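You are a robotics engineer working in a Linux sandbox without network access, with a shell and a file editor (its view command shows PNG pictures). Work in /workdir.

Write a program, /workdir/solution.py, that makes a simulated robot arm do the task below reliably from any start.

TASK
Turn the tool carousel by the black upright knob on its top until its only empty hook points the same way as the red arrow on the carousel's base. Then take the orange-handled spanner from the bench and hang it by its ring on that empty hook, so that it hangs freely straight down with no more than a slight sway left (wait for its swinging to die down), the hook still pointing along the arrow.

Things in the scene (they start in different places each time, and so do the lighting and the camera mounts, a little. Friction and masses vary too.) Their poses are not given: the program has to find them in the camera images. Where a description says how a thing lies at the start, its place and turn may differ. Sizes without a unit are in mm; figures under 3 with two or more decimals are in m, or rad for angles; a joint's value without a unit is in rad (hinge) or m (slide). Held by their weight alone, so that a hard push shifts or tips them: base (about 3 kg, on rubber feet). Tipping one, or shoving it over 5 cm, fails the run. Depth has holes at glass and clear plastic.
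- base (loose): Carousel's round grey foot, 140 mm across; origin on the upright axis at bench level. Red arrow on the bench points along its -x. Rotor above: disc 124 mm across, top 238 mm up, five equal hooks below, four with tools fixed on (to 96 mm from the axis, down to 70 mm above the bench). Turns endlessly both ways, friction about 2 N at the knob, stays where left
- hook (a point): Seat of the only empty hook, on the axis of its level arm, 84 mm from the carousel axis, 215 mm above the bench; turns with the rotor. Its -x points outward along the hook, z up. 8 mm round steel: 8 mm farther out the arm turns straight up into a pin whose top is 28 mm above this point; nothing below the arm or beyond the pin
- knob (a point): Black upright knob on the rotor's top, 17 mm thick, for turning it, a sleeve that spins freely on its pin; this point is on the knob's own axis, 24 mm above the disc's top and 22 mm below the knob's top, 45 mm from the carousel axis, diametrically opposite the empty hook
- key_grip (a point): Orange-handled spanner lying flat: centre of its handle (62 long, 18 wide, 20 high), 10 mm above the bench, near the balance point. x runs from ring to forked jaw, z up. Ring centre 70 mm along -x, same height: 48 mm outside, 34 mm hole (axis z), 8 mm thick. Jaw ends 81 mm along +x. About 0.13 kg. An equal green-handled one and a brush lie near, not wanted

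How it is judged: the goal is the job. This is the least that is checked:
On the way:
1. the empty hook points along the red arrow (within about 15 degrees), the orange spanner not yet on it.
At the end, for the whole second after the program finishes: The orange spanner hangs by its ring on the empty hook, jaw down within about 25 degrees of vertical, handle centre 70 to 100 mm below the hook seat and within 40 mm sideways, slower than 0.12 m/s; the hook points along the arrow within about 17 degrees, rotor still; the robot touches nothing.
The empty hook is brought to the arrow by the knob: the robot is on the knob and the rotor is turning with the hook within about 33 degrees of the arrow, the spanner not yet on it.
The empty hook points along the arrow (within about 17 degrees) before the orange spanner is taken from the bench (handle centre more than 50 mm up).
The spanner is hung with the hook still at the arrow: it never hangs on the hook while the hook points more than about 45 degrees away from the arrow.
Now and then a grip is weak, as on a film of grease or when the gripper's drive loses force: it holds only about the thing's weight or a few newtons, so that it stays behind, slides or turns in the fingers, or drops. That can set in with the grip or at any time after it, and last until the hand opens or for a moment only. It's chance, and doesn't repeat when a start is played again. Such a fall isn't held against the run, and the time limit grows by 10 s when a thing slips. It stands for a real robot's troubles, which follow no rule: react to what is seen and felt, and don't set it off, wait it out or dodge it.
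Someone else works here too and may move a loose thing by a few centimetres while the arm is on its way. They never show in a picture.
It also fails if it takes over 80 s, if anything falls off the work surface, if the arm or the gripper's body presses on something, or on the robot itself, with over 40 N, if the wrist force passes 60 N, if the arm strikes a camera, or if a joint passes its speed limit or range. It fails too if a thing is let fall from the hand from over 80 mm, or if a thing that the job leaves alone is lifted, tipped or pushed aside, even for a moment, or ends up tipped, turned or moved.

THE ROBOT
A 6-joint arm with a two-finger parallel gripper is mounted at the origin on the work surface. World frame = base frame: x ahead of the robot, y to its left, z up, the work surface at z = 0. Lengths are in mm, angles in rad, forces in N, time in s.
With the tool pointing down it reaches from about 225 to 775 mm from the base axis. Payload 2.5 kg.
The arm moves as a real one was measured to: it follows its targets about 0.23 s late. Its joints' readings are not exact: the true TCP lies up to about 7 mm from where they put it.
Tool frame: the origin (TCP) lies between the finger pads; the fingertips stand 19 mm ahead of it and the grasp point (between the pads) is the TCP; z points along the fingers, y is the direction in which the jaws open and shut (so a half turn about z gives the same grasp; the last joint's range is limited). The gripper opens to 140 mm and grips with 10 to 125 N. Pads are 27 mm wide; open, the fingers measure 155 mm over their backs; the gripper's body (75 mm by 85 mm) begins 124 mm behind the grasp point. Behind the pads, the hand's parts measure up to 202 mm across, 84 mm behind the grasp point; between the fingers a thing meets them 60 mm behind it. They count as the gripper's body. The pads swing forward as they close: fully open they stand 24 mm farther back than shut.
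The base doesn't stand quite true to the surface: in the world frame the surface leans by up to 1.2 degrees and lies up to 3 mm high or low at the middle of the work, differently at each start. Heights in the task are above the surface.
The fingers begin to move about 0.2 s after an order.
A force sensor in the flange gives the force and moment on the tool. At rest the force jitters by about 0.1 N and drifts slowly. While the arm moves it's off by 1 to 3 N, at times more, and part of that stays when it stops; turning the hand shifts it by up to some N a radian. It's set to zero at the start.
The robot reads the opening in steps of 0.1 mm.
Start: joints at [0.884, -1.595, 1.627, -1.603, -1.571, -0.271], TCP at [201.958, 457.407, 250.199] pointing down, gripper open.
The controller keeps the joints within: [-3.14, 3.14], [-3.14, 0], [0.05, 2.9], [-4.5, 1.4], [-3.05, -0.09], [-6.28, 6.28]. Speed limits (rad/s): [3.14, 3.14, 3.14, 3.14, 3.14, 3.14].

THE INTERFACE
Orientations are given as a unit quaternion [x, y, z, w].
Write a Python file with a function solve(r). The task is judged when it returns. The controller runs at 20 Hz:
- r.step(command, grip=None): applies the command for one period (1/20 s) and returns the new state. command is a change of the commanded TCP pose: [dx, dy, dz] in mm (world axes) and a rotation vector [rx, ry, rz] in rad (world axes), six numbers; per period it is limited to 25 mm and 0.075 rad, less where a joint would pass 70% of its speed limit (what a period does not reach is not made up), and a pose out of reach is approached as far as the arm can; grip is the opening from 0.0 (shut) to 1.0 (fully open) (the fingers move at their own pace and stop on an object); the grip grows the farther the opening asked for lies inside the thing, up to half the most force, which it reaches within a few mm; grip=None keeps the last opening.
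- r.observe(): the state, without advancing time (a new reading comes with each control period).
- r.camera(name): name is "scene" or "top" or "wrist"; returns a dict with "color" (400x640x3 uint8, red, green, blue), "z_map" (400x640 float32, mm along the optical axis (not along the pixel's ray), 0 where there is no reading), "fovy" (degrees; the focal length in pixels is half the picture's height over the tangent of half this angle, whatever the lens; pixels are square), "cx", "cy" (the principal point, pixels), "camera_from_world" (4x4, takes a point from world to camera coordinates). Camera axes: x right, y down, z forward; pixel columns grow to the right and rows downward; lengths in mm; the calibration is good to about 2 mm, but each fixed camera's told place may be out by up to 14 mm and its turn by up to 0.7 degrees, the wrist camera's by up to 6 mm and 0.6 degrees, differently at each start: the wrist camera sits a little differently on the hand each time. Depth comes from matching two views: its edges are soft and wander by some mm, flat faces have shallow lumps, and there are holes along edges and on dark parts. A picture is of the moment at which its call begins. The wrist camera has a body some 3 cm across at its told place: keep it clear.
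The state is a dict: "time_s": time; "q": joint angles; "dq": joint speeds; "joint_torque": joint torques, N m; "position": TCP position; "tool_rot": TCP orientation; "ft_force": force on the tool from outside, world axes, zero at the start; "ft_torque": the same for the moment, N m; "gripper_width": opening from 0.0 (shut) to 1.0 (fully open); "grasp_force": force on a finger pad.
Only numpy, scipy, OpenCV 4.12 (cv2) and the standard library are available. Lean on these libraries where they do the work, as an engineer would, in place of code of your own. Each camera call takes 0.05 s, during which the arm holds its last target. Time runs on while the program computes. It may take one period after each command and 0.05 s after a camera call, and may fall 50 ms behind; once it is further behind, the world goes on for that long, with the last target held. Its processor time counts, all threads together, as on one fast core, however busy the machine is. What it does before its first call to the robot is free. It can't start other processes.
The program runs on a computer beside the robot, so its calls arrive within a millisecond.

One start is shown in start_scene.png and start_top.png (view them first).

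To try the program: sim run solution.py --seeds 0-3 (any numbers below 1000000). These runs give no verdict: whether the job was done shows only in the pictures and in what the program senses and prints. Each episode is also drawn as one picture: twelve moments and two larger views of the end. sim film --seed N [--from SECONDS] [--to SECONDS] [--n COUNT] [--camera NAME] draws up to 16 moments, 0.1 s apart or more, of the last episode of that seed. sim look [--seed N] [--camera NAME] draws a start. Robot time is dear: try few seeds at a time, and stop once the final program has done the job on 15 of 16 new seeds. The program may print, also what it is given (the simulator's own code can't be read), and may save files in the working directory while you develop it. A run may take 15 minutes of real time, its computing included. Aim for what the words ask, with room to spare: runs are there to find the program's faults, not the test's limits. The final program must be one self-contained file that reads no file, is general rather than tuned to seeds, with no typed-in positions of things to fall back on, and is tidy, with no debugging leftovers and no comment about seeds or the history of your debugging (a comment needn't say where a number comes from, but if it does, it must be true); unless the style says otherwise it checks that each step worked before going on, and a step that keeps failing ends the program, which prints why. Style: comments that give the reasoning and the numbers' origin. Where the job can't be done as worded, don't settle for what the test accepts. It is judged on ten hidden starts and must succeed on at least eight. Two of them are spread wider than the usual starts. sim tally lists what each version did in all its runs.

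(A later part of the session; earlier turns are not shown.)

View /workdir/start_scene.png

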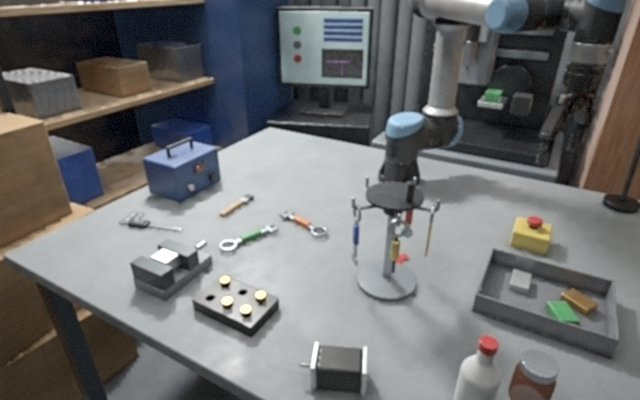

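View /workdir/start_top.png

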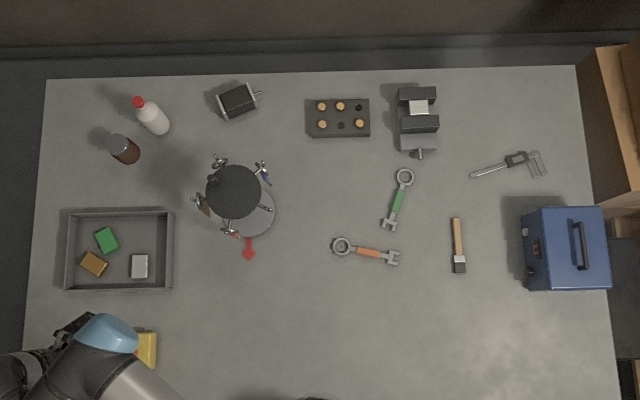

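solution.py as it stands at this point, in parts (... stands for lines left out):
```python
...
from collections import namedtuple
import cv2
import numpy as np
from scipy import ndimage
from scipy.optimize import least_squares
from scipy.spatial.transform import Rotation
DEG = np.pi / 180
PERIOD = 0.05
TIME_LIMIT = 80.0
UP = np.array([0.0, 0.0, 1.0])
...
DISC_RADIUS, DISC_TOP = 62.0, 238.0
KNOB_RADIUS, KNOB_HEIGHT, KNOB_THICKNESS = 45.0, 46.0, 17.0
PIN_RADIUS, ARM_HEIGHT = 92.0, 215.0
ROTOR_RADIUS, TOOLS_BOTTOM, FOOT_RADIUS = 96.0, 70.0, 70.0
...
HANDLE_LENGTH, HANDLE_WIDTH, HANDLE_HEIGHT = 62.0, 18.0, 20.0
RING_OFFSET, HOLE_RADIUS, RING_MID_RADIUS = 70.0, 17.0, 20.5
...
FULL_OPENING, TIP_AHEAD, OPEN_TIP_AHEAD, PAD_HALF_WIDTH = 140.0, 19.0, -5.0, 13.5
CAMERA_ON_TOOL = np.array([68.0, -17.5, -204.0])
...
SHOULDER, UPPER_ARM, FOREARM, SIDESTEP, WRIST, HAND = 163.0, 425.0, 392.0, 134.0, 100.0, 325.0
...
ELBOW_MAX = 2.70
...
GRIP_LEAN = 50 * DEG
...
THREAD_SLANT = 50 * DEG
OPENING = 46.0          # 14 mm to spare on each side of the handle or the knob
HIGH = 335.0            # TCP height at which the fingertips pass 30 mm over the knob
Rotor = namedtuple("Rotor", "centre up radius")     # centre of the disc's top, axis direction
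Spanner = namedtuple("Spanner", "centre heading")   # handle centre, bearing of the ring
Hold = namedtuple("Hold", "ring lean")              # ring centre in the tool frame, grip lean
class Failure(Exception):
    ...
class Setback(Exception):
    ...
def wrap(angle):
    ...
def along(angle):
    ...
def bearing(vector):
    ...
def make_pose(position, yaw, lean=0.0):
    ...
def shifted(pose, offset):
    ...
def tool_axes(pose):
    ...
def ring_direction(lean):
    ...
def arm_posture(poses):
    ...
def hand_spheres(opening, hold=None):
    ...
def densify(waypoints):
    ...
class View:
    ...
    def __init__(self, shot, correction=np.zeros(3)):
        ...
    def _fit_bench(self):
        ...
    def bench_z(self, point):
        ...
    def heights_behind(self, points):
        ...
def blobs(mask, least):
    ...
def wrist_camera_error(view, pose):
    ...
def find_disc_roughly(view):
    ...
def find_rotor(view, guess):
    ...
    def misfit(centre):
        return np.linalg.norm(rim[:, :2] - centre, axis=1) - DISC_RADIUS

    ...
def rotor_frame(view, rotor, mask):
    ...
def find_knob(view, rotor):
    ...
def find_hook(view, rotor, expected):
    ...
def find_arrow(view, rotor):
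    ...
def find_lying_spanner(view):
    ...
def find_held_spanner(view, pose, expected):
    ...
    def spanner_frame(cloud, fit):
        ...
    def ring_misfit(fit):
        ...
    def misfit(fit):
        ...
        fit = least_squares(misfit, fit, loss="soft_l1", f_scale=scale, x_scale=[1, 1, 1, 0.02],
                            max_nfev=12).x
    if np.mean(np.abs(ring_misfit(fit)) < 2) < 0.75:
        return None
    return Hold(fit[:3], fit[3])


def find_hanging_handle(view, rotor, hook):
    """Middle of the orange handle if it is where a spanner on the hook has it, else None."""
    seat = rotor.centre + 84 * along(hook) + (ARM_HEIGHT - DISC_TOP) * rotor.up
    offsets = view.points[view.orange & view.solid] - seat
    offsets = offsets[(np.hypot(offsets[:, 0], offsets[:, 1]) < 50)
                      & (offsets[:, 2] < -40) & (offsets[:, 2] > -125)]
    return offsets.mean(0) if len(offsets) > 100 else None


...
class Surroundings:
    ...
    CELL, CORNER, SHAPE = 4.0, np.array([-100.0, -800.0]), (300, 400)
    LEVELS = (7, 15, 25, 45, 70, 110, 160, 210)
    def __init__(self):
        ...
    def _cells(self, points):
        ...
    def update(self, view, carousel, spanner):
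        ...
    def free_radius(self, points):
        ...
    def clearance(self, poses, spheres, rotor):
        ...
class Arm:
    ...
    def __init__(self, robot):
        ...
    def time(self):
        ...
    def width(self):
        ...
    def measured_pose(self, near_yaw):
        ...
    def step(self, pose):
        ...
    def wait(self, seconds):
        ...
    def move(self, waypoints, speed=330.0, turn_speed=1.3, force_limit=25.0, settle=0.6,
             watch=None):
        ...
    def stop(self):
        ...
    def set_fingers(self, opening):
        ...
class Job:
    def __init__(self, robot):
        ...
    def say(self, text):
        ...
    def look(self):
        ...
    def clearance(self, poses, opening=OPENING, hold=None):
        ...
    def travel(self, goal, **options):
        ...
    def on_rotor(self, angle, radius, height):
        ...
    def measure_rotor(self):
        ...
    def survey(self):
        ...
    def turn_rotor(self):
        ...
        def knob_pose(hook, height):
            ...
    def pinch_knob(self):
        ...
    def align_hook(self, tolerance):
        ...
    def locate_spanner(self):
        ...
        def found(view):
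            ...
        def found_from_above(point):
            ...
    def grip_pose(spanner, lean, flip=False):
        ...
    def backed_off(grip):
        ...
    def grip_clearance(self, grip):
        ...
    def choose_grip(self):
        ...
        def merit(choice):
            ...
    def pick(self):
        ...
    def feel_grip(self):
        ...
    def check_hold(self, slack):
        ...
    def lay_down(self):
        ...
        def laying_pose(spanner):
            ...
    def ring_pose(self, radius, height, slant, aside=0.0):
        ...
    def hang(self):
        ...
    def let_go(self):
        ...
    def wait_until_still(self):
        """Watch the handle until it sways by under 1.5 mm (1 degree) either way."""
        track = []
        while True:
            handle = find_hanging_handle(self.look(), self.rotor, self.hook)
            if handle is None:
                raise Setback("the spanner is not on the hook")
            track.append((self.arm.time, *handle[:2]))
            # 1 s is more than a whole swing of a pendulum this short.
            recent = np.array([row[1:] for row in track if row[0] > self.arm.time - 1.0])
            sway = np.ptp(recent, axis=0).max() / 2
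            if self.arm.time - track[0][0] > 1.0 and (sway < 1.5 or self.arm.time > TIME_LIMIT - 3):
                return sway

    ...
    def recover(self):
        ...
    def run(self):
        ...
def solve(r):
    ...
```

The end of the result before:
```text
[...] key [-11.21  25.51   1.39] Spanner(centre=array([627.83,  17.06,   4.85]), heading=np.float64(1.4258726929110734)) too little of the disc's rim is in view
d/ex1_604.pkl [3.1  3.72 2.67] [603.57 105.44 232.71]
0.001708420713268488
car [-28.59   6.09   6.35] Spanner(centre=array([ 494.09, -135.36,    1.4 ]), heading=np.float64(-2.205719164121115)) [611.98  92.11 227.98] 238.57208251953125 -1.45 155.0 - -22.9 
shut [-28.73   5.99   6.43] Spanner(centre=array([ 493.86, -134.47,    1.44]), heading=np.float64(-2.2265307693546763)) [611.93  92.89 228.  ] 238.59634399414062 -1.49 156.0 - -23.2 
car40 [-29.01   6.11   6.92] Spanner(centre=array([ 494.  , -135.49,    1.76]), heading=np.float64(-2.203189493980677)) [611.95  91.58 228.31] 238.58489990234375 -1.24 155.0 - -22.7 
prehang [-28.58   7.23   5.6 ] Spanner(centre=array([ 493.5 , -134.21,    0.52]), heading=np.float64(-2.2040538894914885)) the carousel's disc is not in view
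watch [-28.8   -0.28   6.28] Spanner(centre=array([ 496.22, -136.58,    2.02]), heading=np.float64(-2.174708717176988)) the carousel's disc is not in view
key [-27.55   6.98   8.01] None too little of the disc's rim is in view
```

```bash
cd /workdir; cat > off2.py <<'E'
import pickle,glob,numpy as np,time
from solution import *
def mp(s):
    a=Arm.__new__(Arm);a.state=s;return a.measured_pose(0)
rows=[]
for f in sorted(glob.glob('d/ex1*')):
    log,tr=pickle.load(open(f,'rb'));e=wrist_camera_error(View(log[1][2]),mp(log[1][1]));g=find_disc_roughly(View(log[0][2]));ims=[]
    for n,s,c in log[2:5]:
        v=View(c,tool_axes(mp(s))@e);ro=find_rotor(v,g);o,h=rotor_frame(v,ro,v.valid&(v.height>200)&(v.height<295))
        im=np.zeros((600,600,3),'u1');col=cv2.applyColorMap(np.clip((h+30)*3,0,255).astype('u1')[:,None],cv2.COLORMAP_TURBO)[:,0]
        for i in np.argsort(h):cv2.circle(im,(int(300-o[i,1]*3),int(300-o[i,0]*3)),1,col[i].tolist(),-1)
        cv2.circle(im,(300,300),186,(255,255,255));k=find_knob(v,ro);d=along(k);cv2.circle(im,(int(300-d[1]*135),int(300-d[0]*135)),25,(255,255,255));cv2.line(im,(300,300),(int(300+d[1]*300),int(300+d[0]*300)),(255,255,255))
        ims.append(im)
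    rows.append(np.hstack(ims))
cv2.imwrite('d/f.png',np.vstack(rows))
E
python3 off2.py
```

View /workdir/d/f.png

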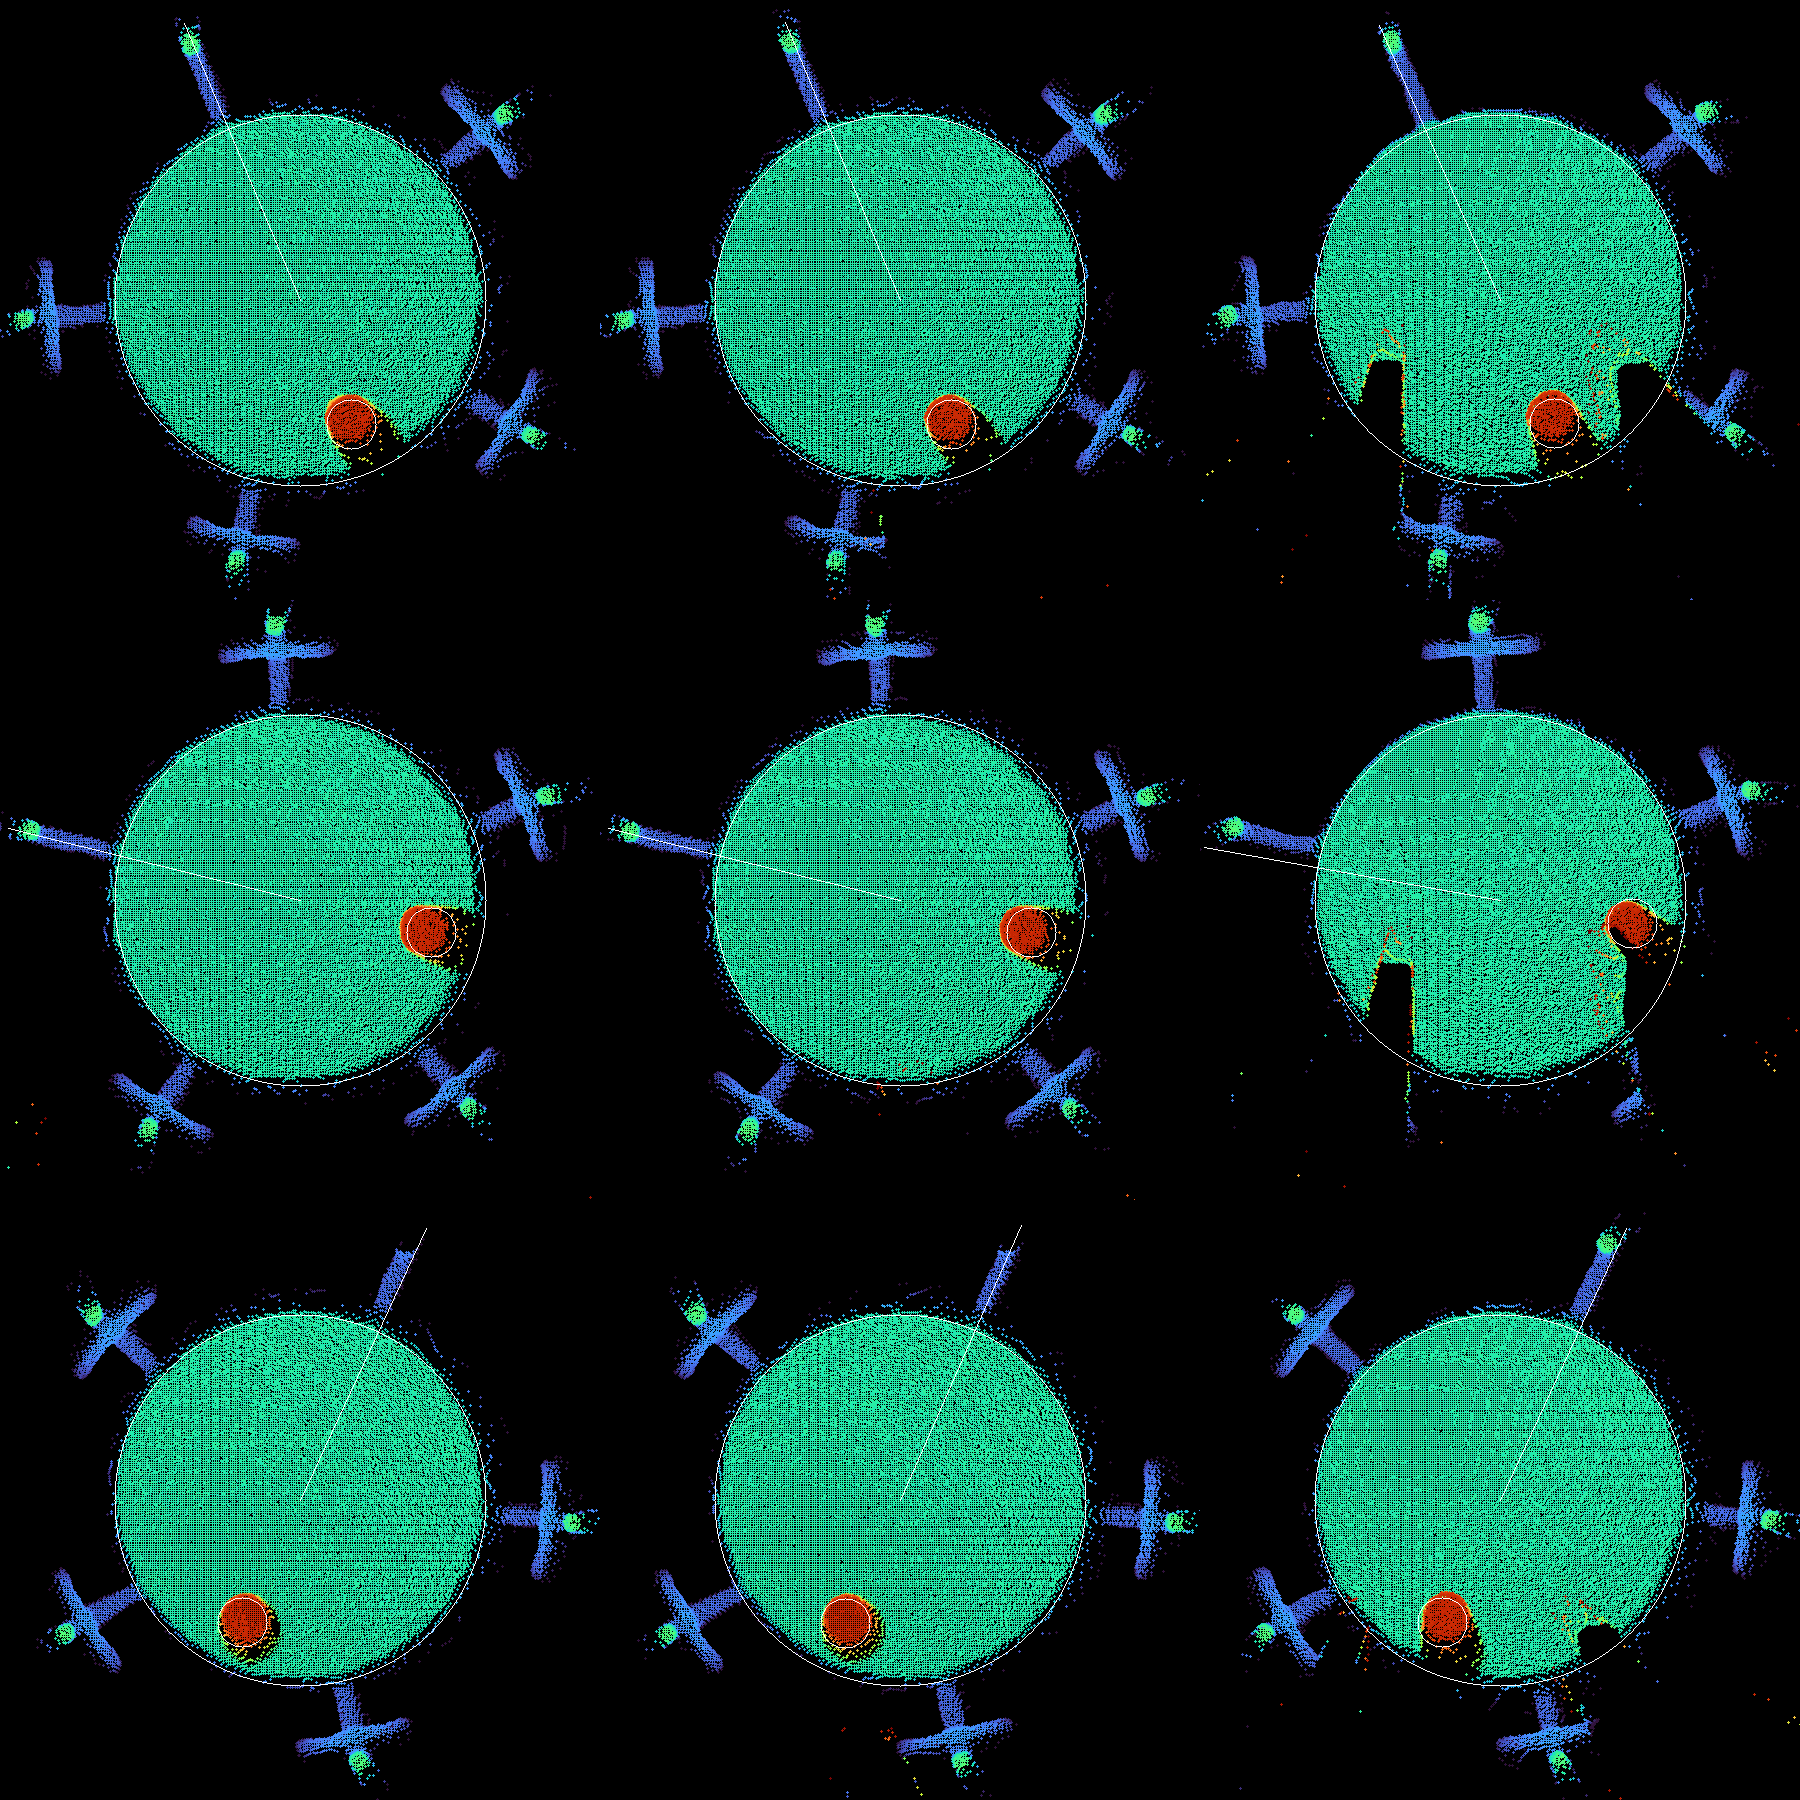

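```bash
cd /workdir; python3 - <<'E'
s=open('solution.py').read()
s=s.replace("""        return np.linalg.norm(rim[:, :2] - centre, axis=1) - DISC_RADIUS
""","""        # The soft depth edge makes the flat top end about 1.2 mm early in recorded pictures.
        return np.linalg.norm(rim[:, :2] - centre, axis=1) - (DISC_RADIUS - 1.2)
""")
open('solution.py','w').write(s)
E
cat > wrap_tail.py <<'E'


_solve = solve
def solve(r):
    import pickle, traceback
    np.set_printoptions(precision=1, suppress=True, linewidth=160)
    tr, shots = [], []
    class W:
        def observe(s): return r.observe()
        def step(s, c, g=None):
            st = r.step(c, g); tr.append((dict(st), np.array(c), g)); return st
        def camera(s, n):
            st = r.observe(); c = r.camera(n)
            if len(shots) < 45: shots.append((n, dict(st), c))
            return c
    def spy(name):
        f = globals()[name]
        def g(*a):
            o = f(*a)
            if name != 'find_hanging_handle':
                print('   %.1f' % r.observe()['time_s'], name, [np.round(x, 3) if np.ndim(x) == 0 else x for x in o] if isinstance(o, tuple) else (o if o is None or np.ndim(o) else round(o / DEG, 1)))
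            return o
        globals()[name] = g
    if VERB:
        for n in 'wrist_camera_error find_rotor find_knob find_hook find_arrow find_lying_spanner find_held_spanner'.split(): spy(n)
    try: _solve(W())
    except Exception: print(traceback.format_exc())
    key = '%d' % abs(shots[1][2]['camera_from_world'][1, 3] * 100)
    print('log', key)
    pickle.dump((tr, shots), open('d/run_%s.pkl' % key, 'wb'))
E
cat > go.sh <<'E'
(cat solution.py; echo "VERB=${2:-1}"; cat ${3:-/dev/null} wrap_tail.py) > dbg.py; sim run dbg.py --seeds $1
E
bash go.sh 1-2
```

```text
seed 1: stopped at 79.23 s: the program stopped with an error, or used up its computing time (79.23 s, 0.97 s of it while the program computed)
  peaks (forces smoothed over 0.04 s; joint_speed as a share of its limit): {'wrist_N': 4.86, 'joint_speed': 0.51}
  printed:
    Traceback (most recent call last):
      File "/workdir/dbg.py", line 1011, in solve
        pickle.dump((tr, shots), open('d/run_%s.pkl' % key, 'wb'))
        ~~~~~~~~~~~^^^^^^^^^^^^^^^^^^^^^^^^^^^^^^^^^^^^^^^^^^^^^^^
    OSError: [Errno 27] File too large
       0.6 wrist_camera_error [3.2 3.7 3.4]
       0.7 find_lying_spanner [array([ 484.3, -119.7,    4. ]), np.float64(-2.194)]
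       3.0 find_rotor [array([614.4,  92.8, 227.2]), array([ 0., -0.,  1.]), np.float64(-0.858)]
       3.0 find_knob 157.4
       3.0 find_arrow -155.0
       3.0 find_lying_spanner [array([ 491.3, -130.5,    2. ]), np.float64(-2.233)]
      3.0 s  the hook is -132.4 degrees from the arrow
       4.3 find_rotor [array([613.7,  91.7, 227.5]), array([ 0., -0.,  1.]), np.float64(-0.616)]
       4.3 find_knob 155.9
       5.2 find_rotor [array([613.6,  91.7, 227.6]), array([ 0., -0.,  1.]), np.float64(-0.499)]
       5.2 find_knob 155.9
       6.4 find_rotor [array([614. ,  91.2, 227.6]), array([ 0., -0.,  1.]), np.float64(-0.284)]
       15.8 find_rotor [array([614.3,  92.4, 227.9]), array([ 0., -0.,  1.]), np.float64(-0.602)]
       15.8 find_knob 27.2
       15.8 find_arrow -155.6
       15.8 find_lying_spanner [array([ 495.5, -135.7,    1.8]), np.float64(-2.179)]
     15.7 s  the hook is -2.8 degrees from the arrow
       15.8 find_lying_spanner [array([ 495.5, -135.7,    1.8]), np.float64(-2.179)]
       19.2 find_lying_spanner None
     19.1 s  setback: the spanner is no longer where it was
       20.2 find_lying_spanner [array([ 498.2, -130.6,    6.4]), np.float64(-2.189)]
       20.8 find_lying_spanner None
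     20.8 s  setback: the spanner is no longer where it was
       21.7 find_lying_spanner None
       24.2 find_lying_spanner [array([ 492.4, -133.8,    2.5]), np.float64(-2.184)]
       26.7 find_lying_spanner None
     26.7 s  setback: the spanner is no longer where it was
       27.7 find_lying_spanner None
       30.2 find_lying_spanner [array([ 492.3, -133.5,    2.5]), np.float64(-2.169)]
       32.6 find_lying_spanner None
     32.6 s  setback: the spanner is no longer where it was
       33.6 find_lying_spanner None
       36.1 find_lying_spanner [array([ 492.2, -133.3,    2.7]), np.float64(-2.189)]
       38.5 find_lying_spanner None
     38.5 s  setback: the spanner is no longer where it was
       39.5 find_lying_spanner None
       42.0 find_lying_spanner [array([ 492.2, -133.5,    2.5]), np.float64(-2.167)]
       44.4 find_lying_spanner [array([ 497.4, -131.5,    6.5]), np.float64(-2.199)]
     47.6 s  the spanner is in the hand
       47.6 find_held_spanner [array([ 56.4,  -0. , -42.5]), np.float64(0.878)]
       50.7 find_rotor [array([613.2,  91.9, 228.8]), array([ 0., -0.,  1.]), np.float64(-0.028)]
       50.7 find_held_spanner [array([ 56.4,   0.1, -42.5]), np.float64(0.878)]
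       50.7 find_hook -152.4
     51.9 s  setback: the disc's rim does not fit a circle
       59.5 find_rotor [array([614.4,  92.6, 227.9]), array([ 0., -0.,  1.]), np.float64(-0.62)]
       59.5 find_knob 26.9
       59.5 find_arrow -155.3
       59.5 find_lying_spanner [array([482. , -78.6,   2.4]), np.float64(-0.512)]
     59.4 s  the hook is -2.2 degrees from the arrow
       59.5 find_lying_spanner [array([482. , -78.6,   2.4]), np.float64(-0.512)]
       62.1 find_lying_spanner [array([475.6, -74.8,   5.8]), np.float64(2.635)]
     62.1 s  the spanner is not where it was expected
       63.6 find_lying_spanner [array([480.3, -77.9,   2.9]), np.float64(-0.513)]
     63.5 s  the spanner is not where it was expected
       65.0 find_lying_spanner [array([476.1, -75.5,   5.9]), np.float64(-0.512)]
     68.2 s  the spanner is in the hand
       68.2 find_held_spanner [array([ 57.3,   0.1, -40.5]), np.float64(0.85)]
       70.4 find_rotor [array([613.2,  91.9, 228.8]), array([ 0., -0.,  1.]), np.float64(-0.043)]
       70.4 find_held_spanner [array([ 57.3,   0.2, -40.6]), np.float64(0.852)]
       70.4 find_hook -152.3
       71.6 find_rotor [array([612.7,  91.8, 227.6]), array([ 0., -0.,  1.]), np.float64(0.026)]
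       71.6 find_held_spanner [array([ 57.3,   0.2, -40.5]), np.float64(0.851)]
     79.2 s  done: the spanner hangs, swaying by 1.5 mm
    log 53211
seed 2: stopped at 46.57 s: the program stopped with an error, or used up its computing time (46.57 s, 0.77 s of it while the program computed)
  peaks (forces smoothed over 0.04 s; joint_speed as a share of its limit): {'wrist_N': 4.6, 'joint_speed': 0.49}; upsets: ['base was moved 19 mm at 31.1 s']
  printed:
    Traceback (most recent call last):
      File "/workdir/dbg.py", line 1011, in solve
        pickle.dump((tr, shots), open('d/run_%s.pkl' % key, 'wb'))
        ~~~~~~~~~~~^^^^^^^^^^^^^^^^^^^^^^^^^^^^^^^^^^^^^^^^^^^^^^^
    OSError: [Errno 27] File too large
       0.5 wrist_camera_error [ 5.1 -1.4  1.1]
       0.6 find_lying_spanner [array([ 503.4, -175.2,   19.3]), np.float64(-2.45)]
       3.0 find_rotor [array([515.6,  28.9, 230.6]), array([ 0., -0.,  1.]), np.float64(-0.923)]
       3.0 find_knob -157.6
       3.0 find_arrow 177.9
       3.0 find_lying_spanner [array([ 494.6, -176.4,   -1.4]), np.float64(-2.519)]
      2.9 s  the hook is 155.5 degrees from the arrow
       4.1 find_rotor [array([514.1,  29.2, 230.8]), array([ 0., -0.,  1.]), np.float64(-0.57)]
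       4.1 find_knob -157.4
       5.0 find_rotor [array([514. ,  28.9, 230.9]), array([ 0., -0.,  1.]), np.float64(-0.389)]
       5.0 find_knob -157.0
       6.2 find_rotor [array([514.2,  29.1, 231. ]), array([ 0., -0.,  1.]), np.float64(-0.277)]
       15.9 find_rotor [array([515.7,  29.3, 230.5]), array([ 0., -0.,  1.]), np.float64(-0.712)]
       15.9 find_knob -2.0
       15.9 find_arrow 177.9
       15.9 find_lying_spanner [array([ 494.3, -176.4,   -1.5]), np.float64(-2.536)]
     15.9 s  the hook is -0.1 degrees from the arrow
       16.0 find_lying_spanner [array([ 494.3, -176.4,   -1.5]), np.float64(-2.536)]
       19.9 find_lying_spanner None
     19.9 s  setback: the spanner is no longer where it was
       21.0 find_lying_spanner [array([ 495.8, -173.1,    3.5]), np.float64(-2.525)]
       21.6 find_lying_spanner None
     21.6 s  setback: the spanner is no longer where it was
       22.6 find_lying_spanner None
       25.3 find_lying_spanner [array([ 492.8, -175. ,   -0.7]), np.float64(-2.517)]
       27.9 find_lying_spanner None
     27.9 s  setback: the spanner is no longer where it was
       29.0 find_lying_spanner [array([ 497.1, -172.3,    3.5]), np.float64(-2.545)]
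       29.6 find_lying_spanner [array([ 496.5, -172.8,    3.5]), np.float64(-2.528)]
     32.8 s  the spanner is in the hand
       32.8 find_held_spanner [array([ 55.8,   0.2, -40.3]), np.float64(0.859)]
       36.3 find_rotor [array([531.7,  20.5, 231.1]), array([ 0., -0.,  1.]), np.float64(-0.052)]
       36.3 find_held_spanner [array([ 55.8,   0.3, -40.4]), np.float64(0.862)]
       36.3 find_hook 178.0
       36.3 find_arrow 178.3
       37.5 find_rotor [array([530.6,  20.7, 230.7]), array([ 0., -0.,  1.]), np.float64(0.006)]
       37.5 find_held_spanner [array([ 55.7,   0.2, -40.3]), np.float64(0.859)]
     46.5 s  done: the spanner hangs, swaying by 1.4 mm
    log 54848
seed 1 drawn, picture: /workdir/pics/film_11_1.png
seed 2 drawn, picture: /workdir/pics/film_11_2.png
2 run
```

View /workdir/pics/film_11_2.png

```bash
cd /workdir; ls -la d; cat > ld.py <<'E'
import pickle,numpy as np,cv2,zlib
from solution import *
np.set_printoptions(precision=2,suppress=True,linewidth=170)
def mp(s):
    a=Arm.__new__(Arm);a.state=s;return a.measured_pose(0)
def load(k):
    import glob
    tr=pickle.load(open('d/run_%s.pkl'%k,'rb'));sh=[]
    for f in sorted(glob.glob('d/shots/%s_*'%k)): sh.append(pickle.load(open(f,'rb')))
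    e=wrist_camera_error(View(sh[0][2]),mp(sh[0][1]))
    return tr,sh,lambda i:View(sh[i][2],tool_axes(mp(sh[i][1]))@e if sh[i][0]=='wrist' else np.zeros(3))
def sheet(sh,idx,name='d/f.png',w=3):
    ims=[cv2.putText(sh[i][2]['color'][:,:,::-1].copy(),'%d %.1f'%(i,sh[i][1]['time_s']),(5,20),0,.7,(0,255,255),2) for i in idx]
    ims+=[ims[0]*0]*(-len(ims)%w);cv2.imwrite(name,np.vstack([np.hstack(ims[i:i+w]) for i in range(0,len(ims),w)]))
E
mkdir -p d/shots; rm d/run_*
python3 - <<'E'
s=open('/workdir/wrap_tail.py').read()
s=s.replace("""    pickle.dump((tr, shots), open('d/run_%s.pkl' % key, 'wb'))
""","""    pickle.dump(tr, open('d/run_%s.pkl' % key, 'wb'))
    for i, x in enumerate(shots): pickle.dump(x, open('d/shots/%s_%02d.pkl' % (key, i), 'wb'))
""").replace("len(shots) < 45","len(shots) < 36").replace("[np.round(x, 3) if","[round(float(x), 3) if")
open('/workdir/wrap_tail.py','w').write(s)
E
df -h . | tail -1; bash go.sh 0
```

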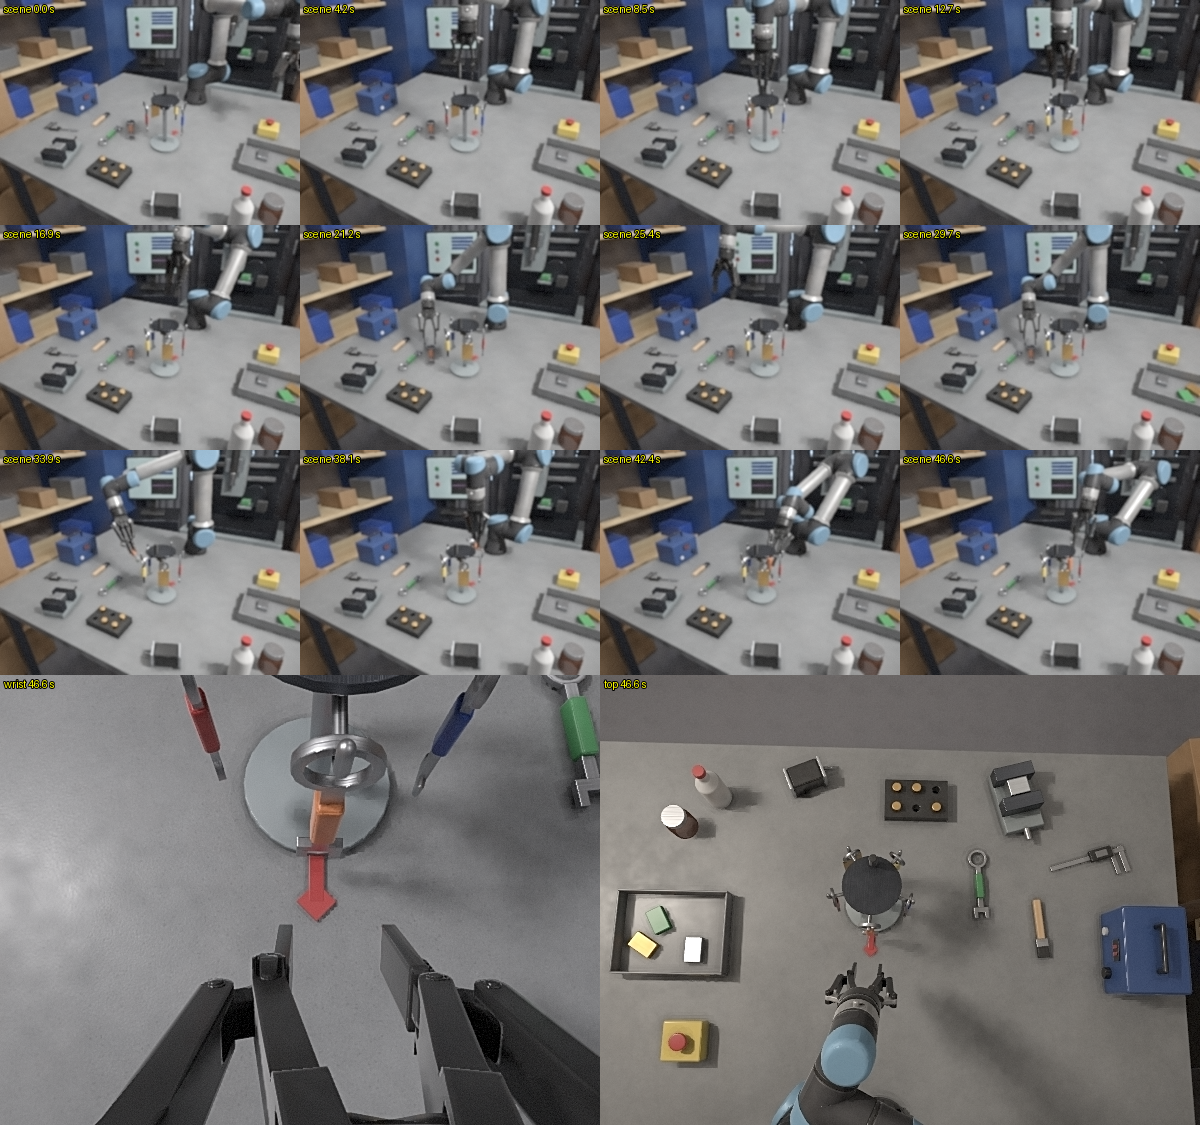

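```text
total 237784
drwxr-xr-x 2 agent agent     4096 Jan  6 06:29 .
drwxr-xr-x 4 agent agent     4096 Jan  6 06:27 ..
-rw-r--r-- 1 agent agent  4549236 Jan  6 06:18 e0.png
-rw-r--r-- 1 agent agent  4563967 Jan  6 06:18 e1.png
-rw-r--r-- 1 agent agent  4518741 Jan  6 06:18 e2.png
-rw-r--r-- 1 agent agent 14500658 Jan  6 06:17 ex1_525.pkl
-rw-r--r-- 1 agent agent 14500658 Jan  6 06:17 ex1_547.pkl
-rw-r--r-- 1 agent agent 14500658 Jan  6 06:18 ex1_604.pkl
-rw-r--r-- 1 agent agent  2257310 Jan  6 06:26 f.png
-rw-r--r-- 1 agent agent  2173038 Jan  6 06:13 m_d.png
-rw-r--r-- 1 agent agent  2386488 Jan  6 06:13 m_scene.png
-rw-r--r-- 1 agent agent  2255685 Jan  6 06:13 m_top.png
-rw-r--r-- 1 agent agent 67108864 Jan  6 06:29 run_53211.pkl
-rw-r--r-- 1 agent agent 67108864 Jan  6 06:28 run_54848.pkl
-rw-r--r-- 1 agent agent  7170051 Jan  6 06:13 start_0_912.pkl
-rw-r--r-- 1 agent agent  7170051 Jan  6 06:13 start_1_917.pkl
-rw-r--r-- 1 agent agent  7170051 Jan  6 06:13 start_2_918.pkl
-rw-r--r-- 1 agent agent  7170051 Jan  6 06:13 start_3_916.pkl
-rw-r--r-- 1 agent agent  7170051 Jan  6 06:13 start_4_1598.pkl
-rw-r--r-- 1 agent agent  7170051 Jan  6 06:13 start_5_1595.pkl
/dev/vda        252G  1.8G   80G   3% /
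seed 0: ran (51.27 s, 0.22 s of it while the program computed)
  peaks (forces smoothed over 0.04 s; joint_speed as a share of its limit): {'wrist_N': 6.88, 'joint_speed': 0.53}
  printed:
       0.1 wrist_camera_error [ 4.1 -2.   4. ]
       0.2 find_lying_spanner [array([638.3,  11.5,  18.4]), 1.334]
       2.3 find_rotor [array([537.1, 152.2, 234.8]), array([ 0., -0.,  1.]), -0.802]
       2.3 find_knob -104.9
       2.3 find_arrow 176.0
       2.3 find_lying_spanner None
      2.2 s  the hook is 101.0 degrees from the arrow
       3.8 find_rotor [array([535.5, 150.2, 235.3]), array([ 0., -0.,  1.]), -0.553]
       3.8 find_knob -104.8
       4.7 find_rotor [array([535.7, 150.2, 235.3]), array([ 0., -0.,  1.]), -0.573]
       4.7 find_knob -104.7
       6.0 find_rotor [array([536.2, 150.2, 235.2]), array([ 0., -0.,  1.]), -0.346]
       15.2 find_rotor [array([538.2, 152.6, 234.1]), array([ 0., -0.,  1.]), -0.575]
       15.2 find_knob -2.9
       15.2 find_arrow 176.0
       15.2 find_lying_spanner [array([628.6,  16.6,   2.2]), 1.569]
     15.1 s  the hook is -1.0 degrees from the arrow
       15.2 find_lying_spanner [array([628.6,  16.6,   2.2]), 1.569]
       18.3 find_lying_spanner [array([628.1,  16.3,   6.2]), 1.443]
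     21.4 s  moving the spanner to where it can be gripped for hanging
       26.3 find_lying_spanner [array([500.3, -74.1,   5. ]), 0.006]
       28.0 find_lying_spanner None
     27.9 s  setback: the spanner is no longer where it was
       28.9 find_lying_spanner None
       30.6 find_lying_spanner [array([499.7, -71.3,   5.3]), -0.004]
       32.2 find_lying_spanner None
     32.1 s  setback: the spanner is no longer where it was
       33.1 find_lying_spanner None
       34.8 find_lying_spanner [array([499.6, -71. ,   5.2]), -0.023]
       36.4 find_lying_spanner None
     36.4 s  setback: the spanner is no longer where it was
       37.4 find_lying_spanner None
       39.0 find_lying_spanner [array([499.1, -70.9,   5.2]), -0.026]
       40.6 find_lying_spanner None
     40.5 s  setback: the spanner is no longer where it was
       41.5 find_lying_spanner None
       43.1 find_lying_spanner [array([499.6, -71. ,   5.3]), -0.008]
       44.8 find_lying_spanner None
     44.7 s  setback: the spanner is no longer where it was
       45.7 find_lying_spanner None
       47.3 find_lying_spanner [array([499.3, -71. ,   5.3]), -0.024]
       49.0 find_lying_spanner None
     48.9 s  setback: the spanner is no longer where it was
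    Giving up: could not hang the spanner
    log 54457
seed 0 drawn, picture: /workdir/pics/film_12_0.png
1 run
```

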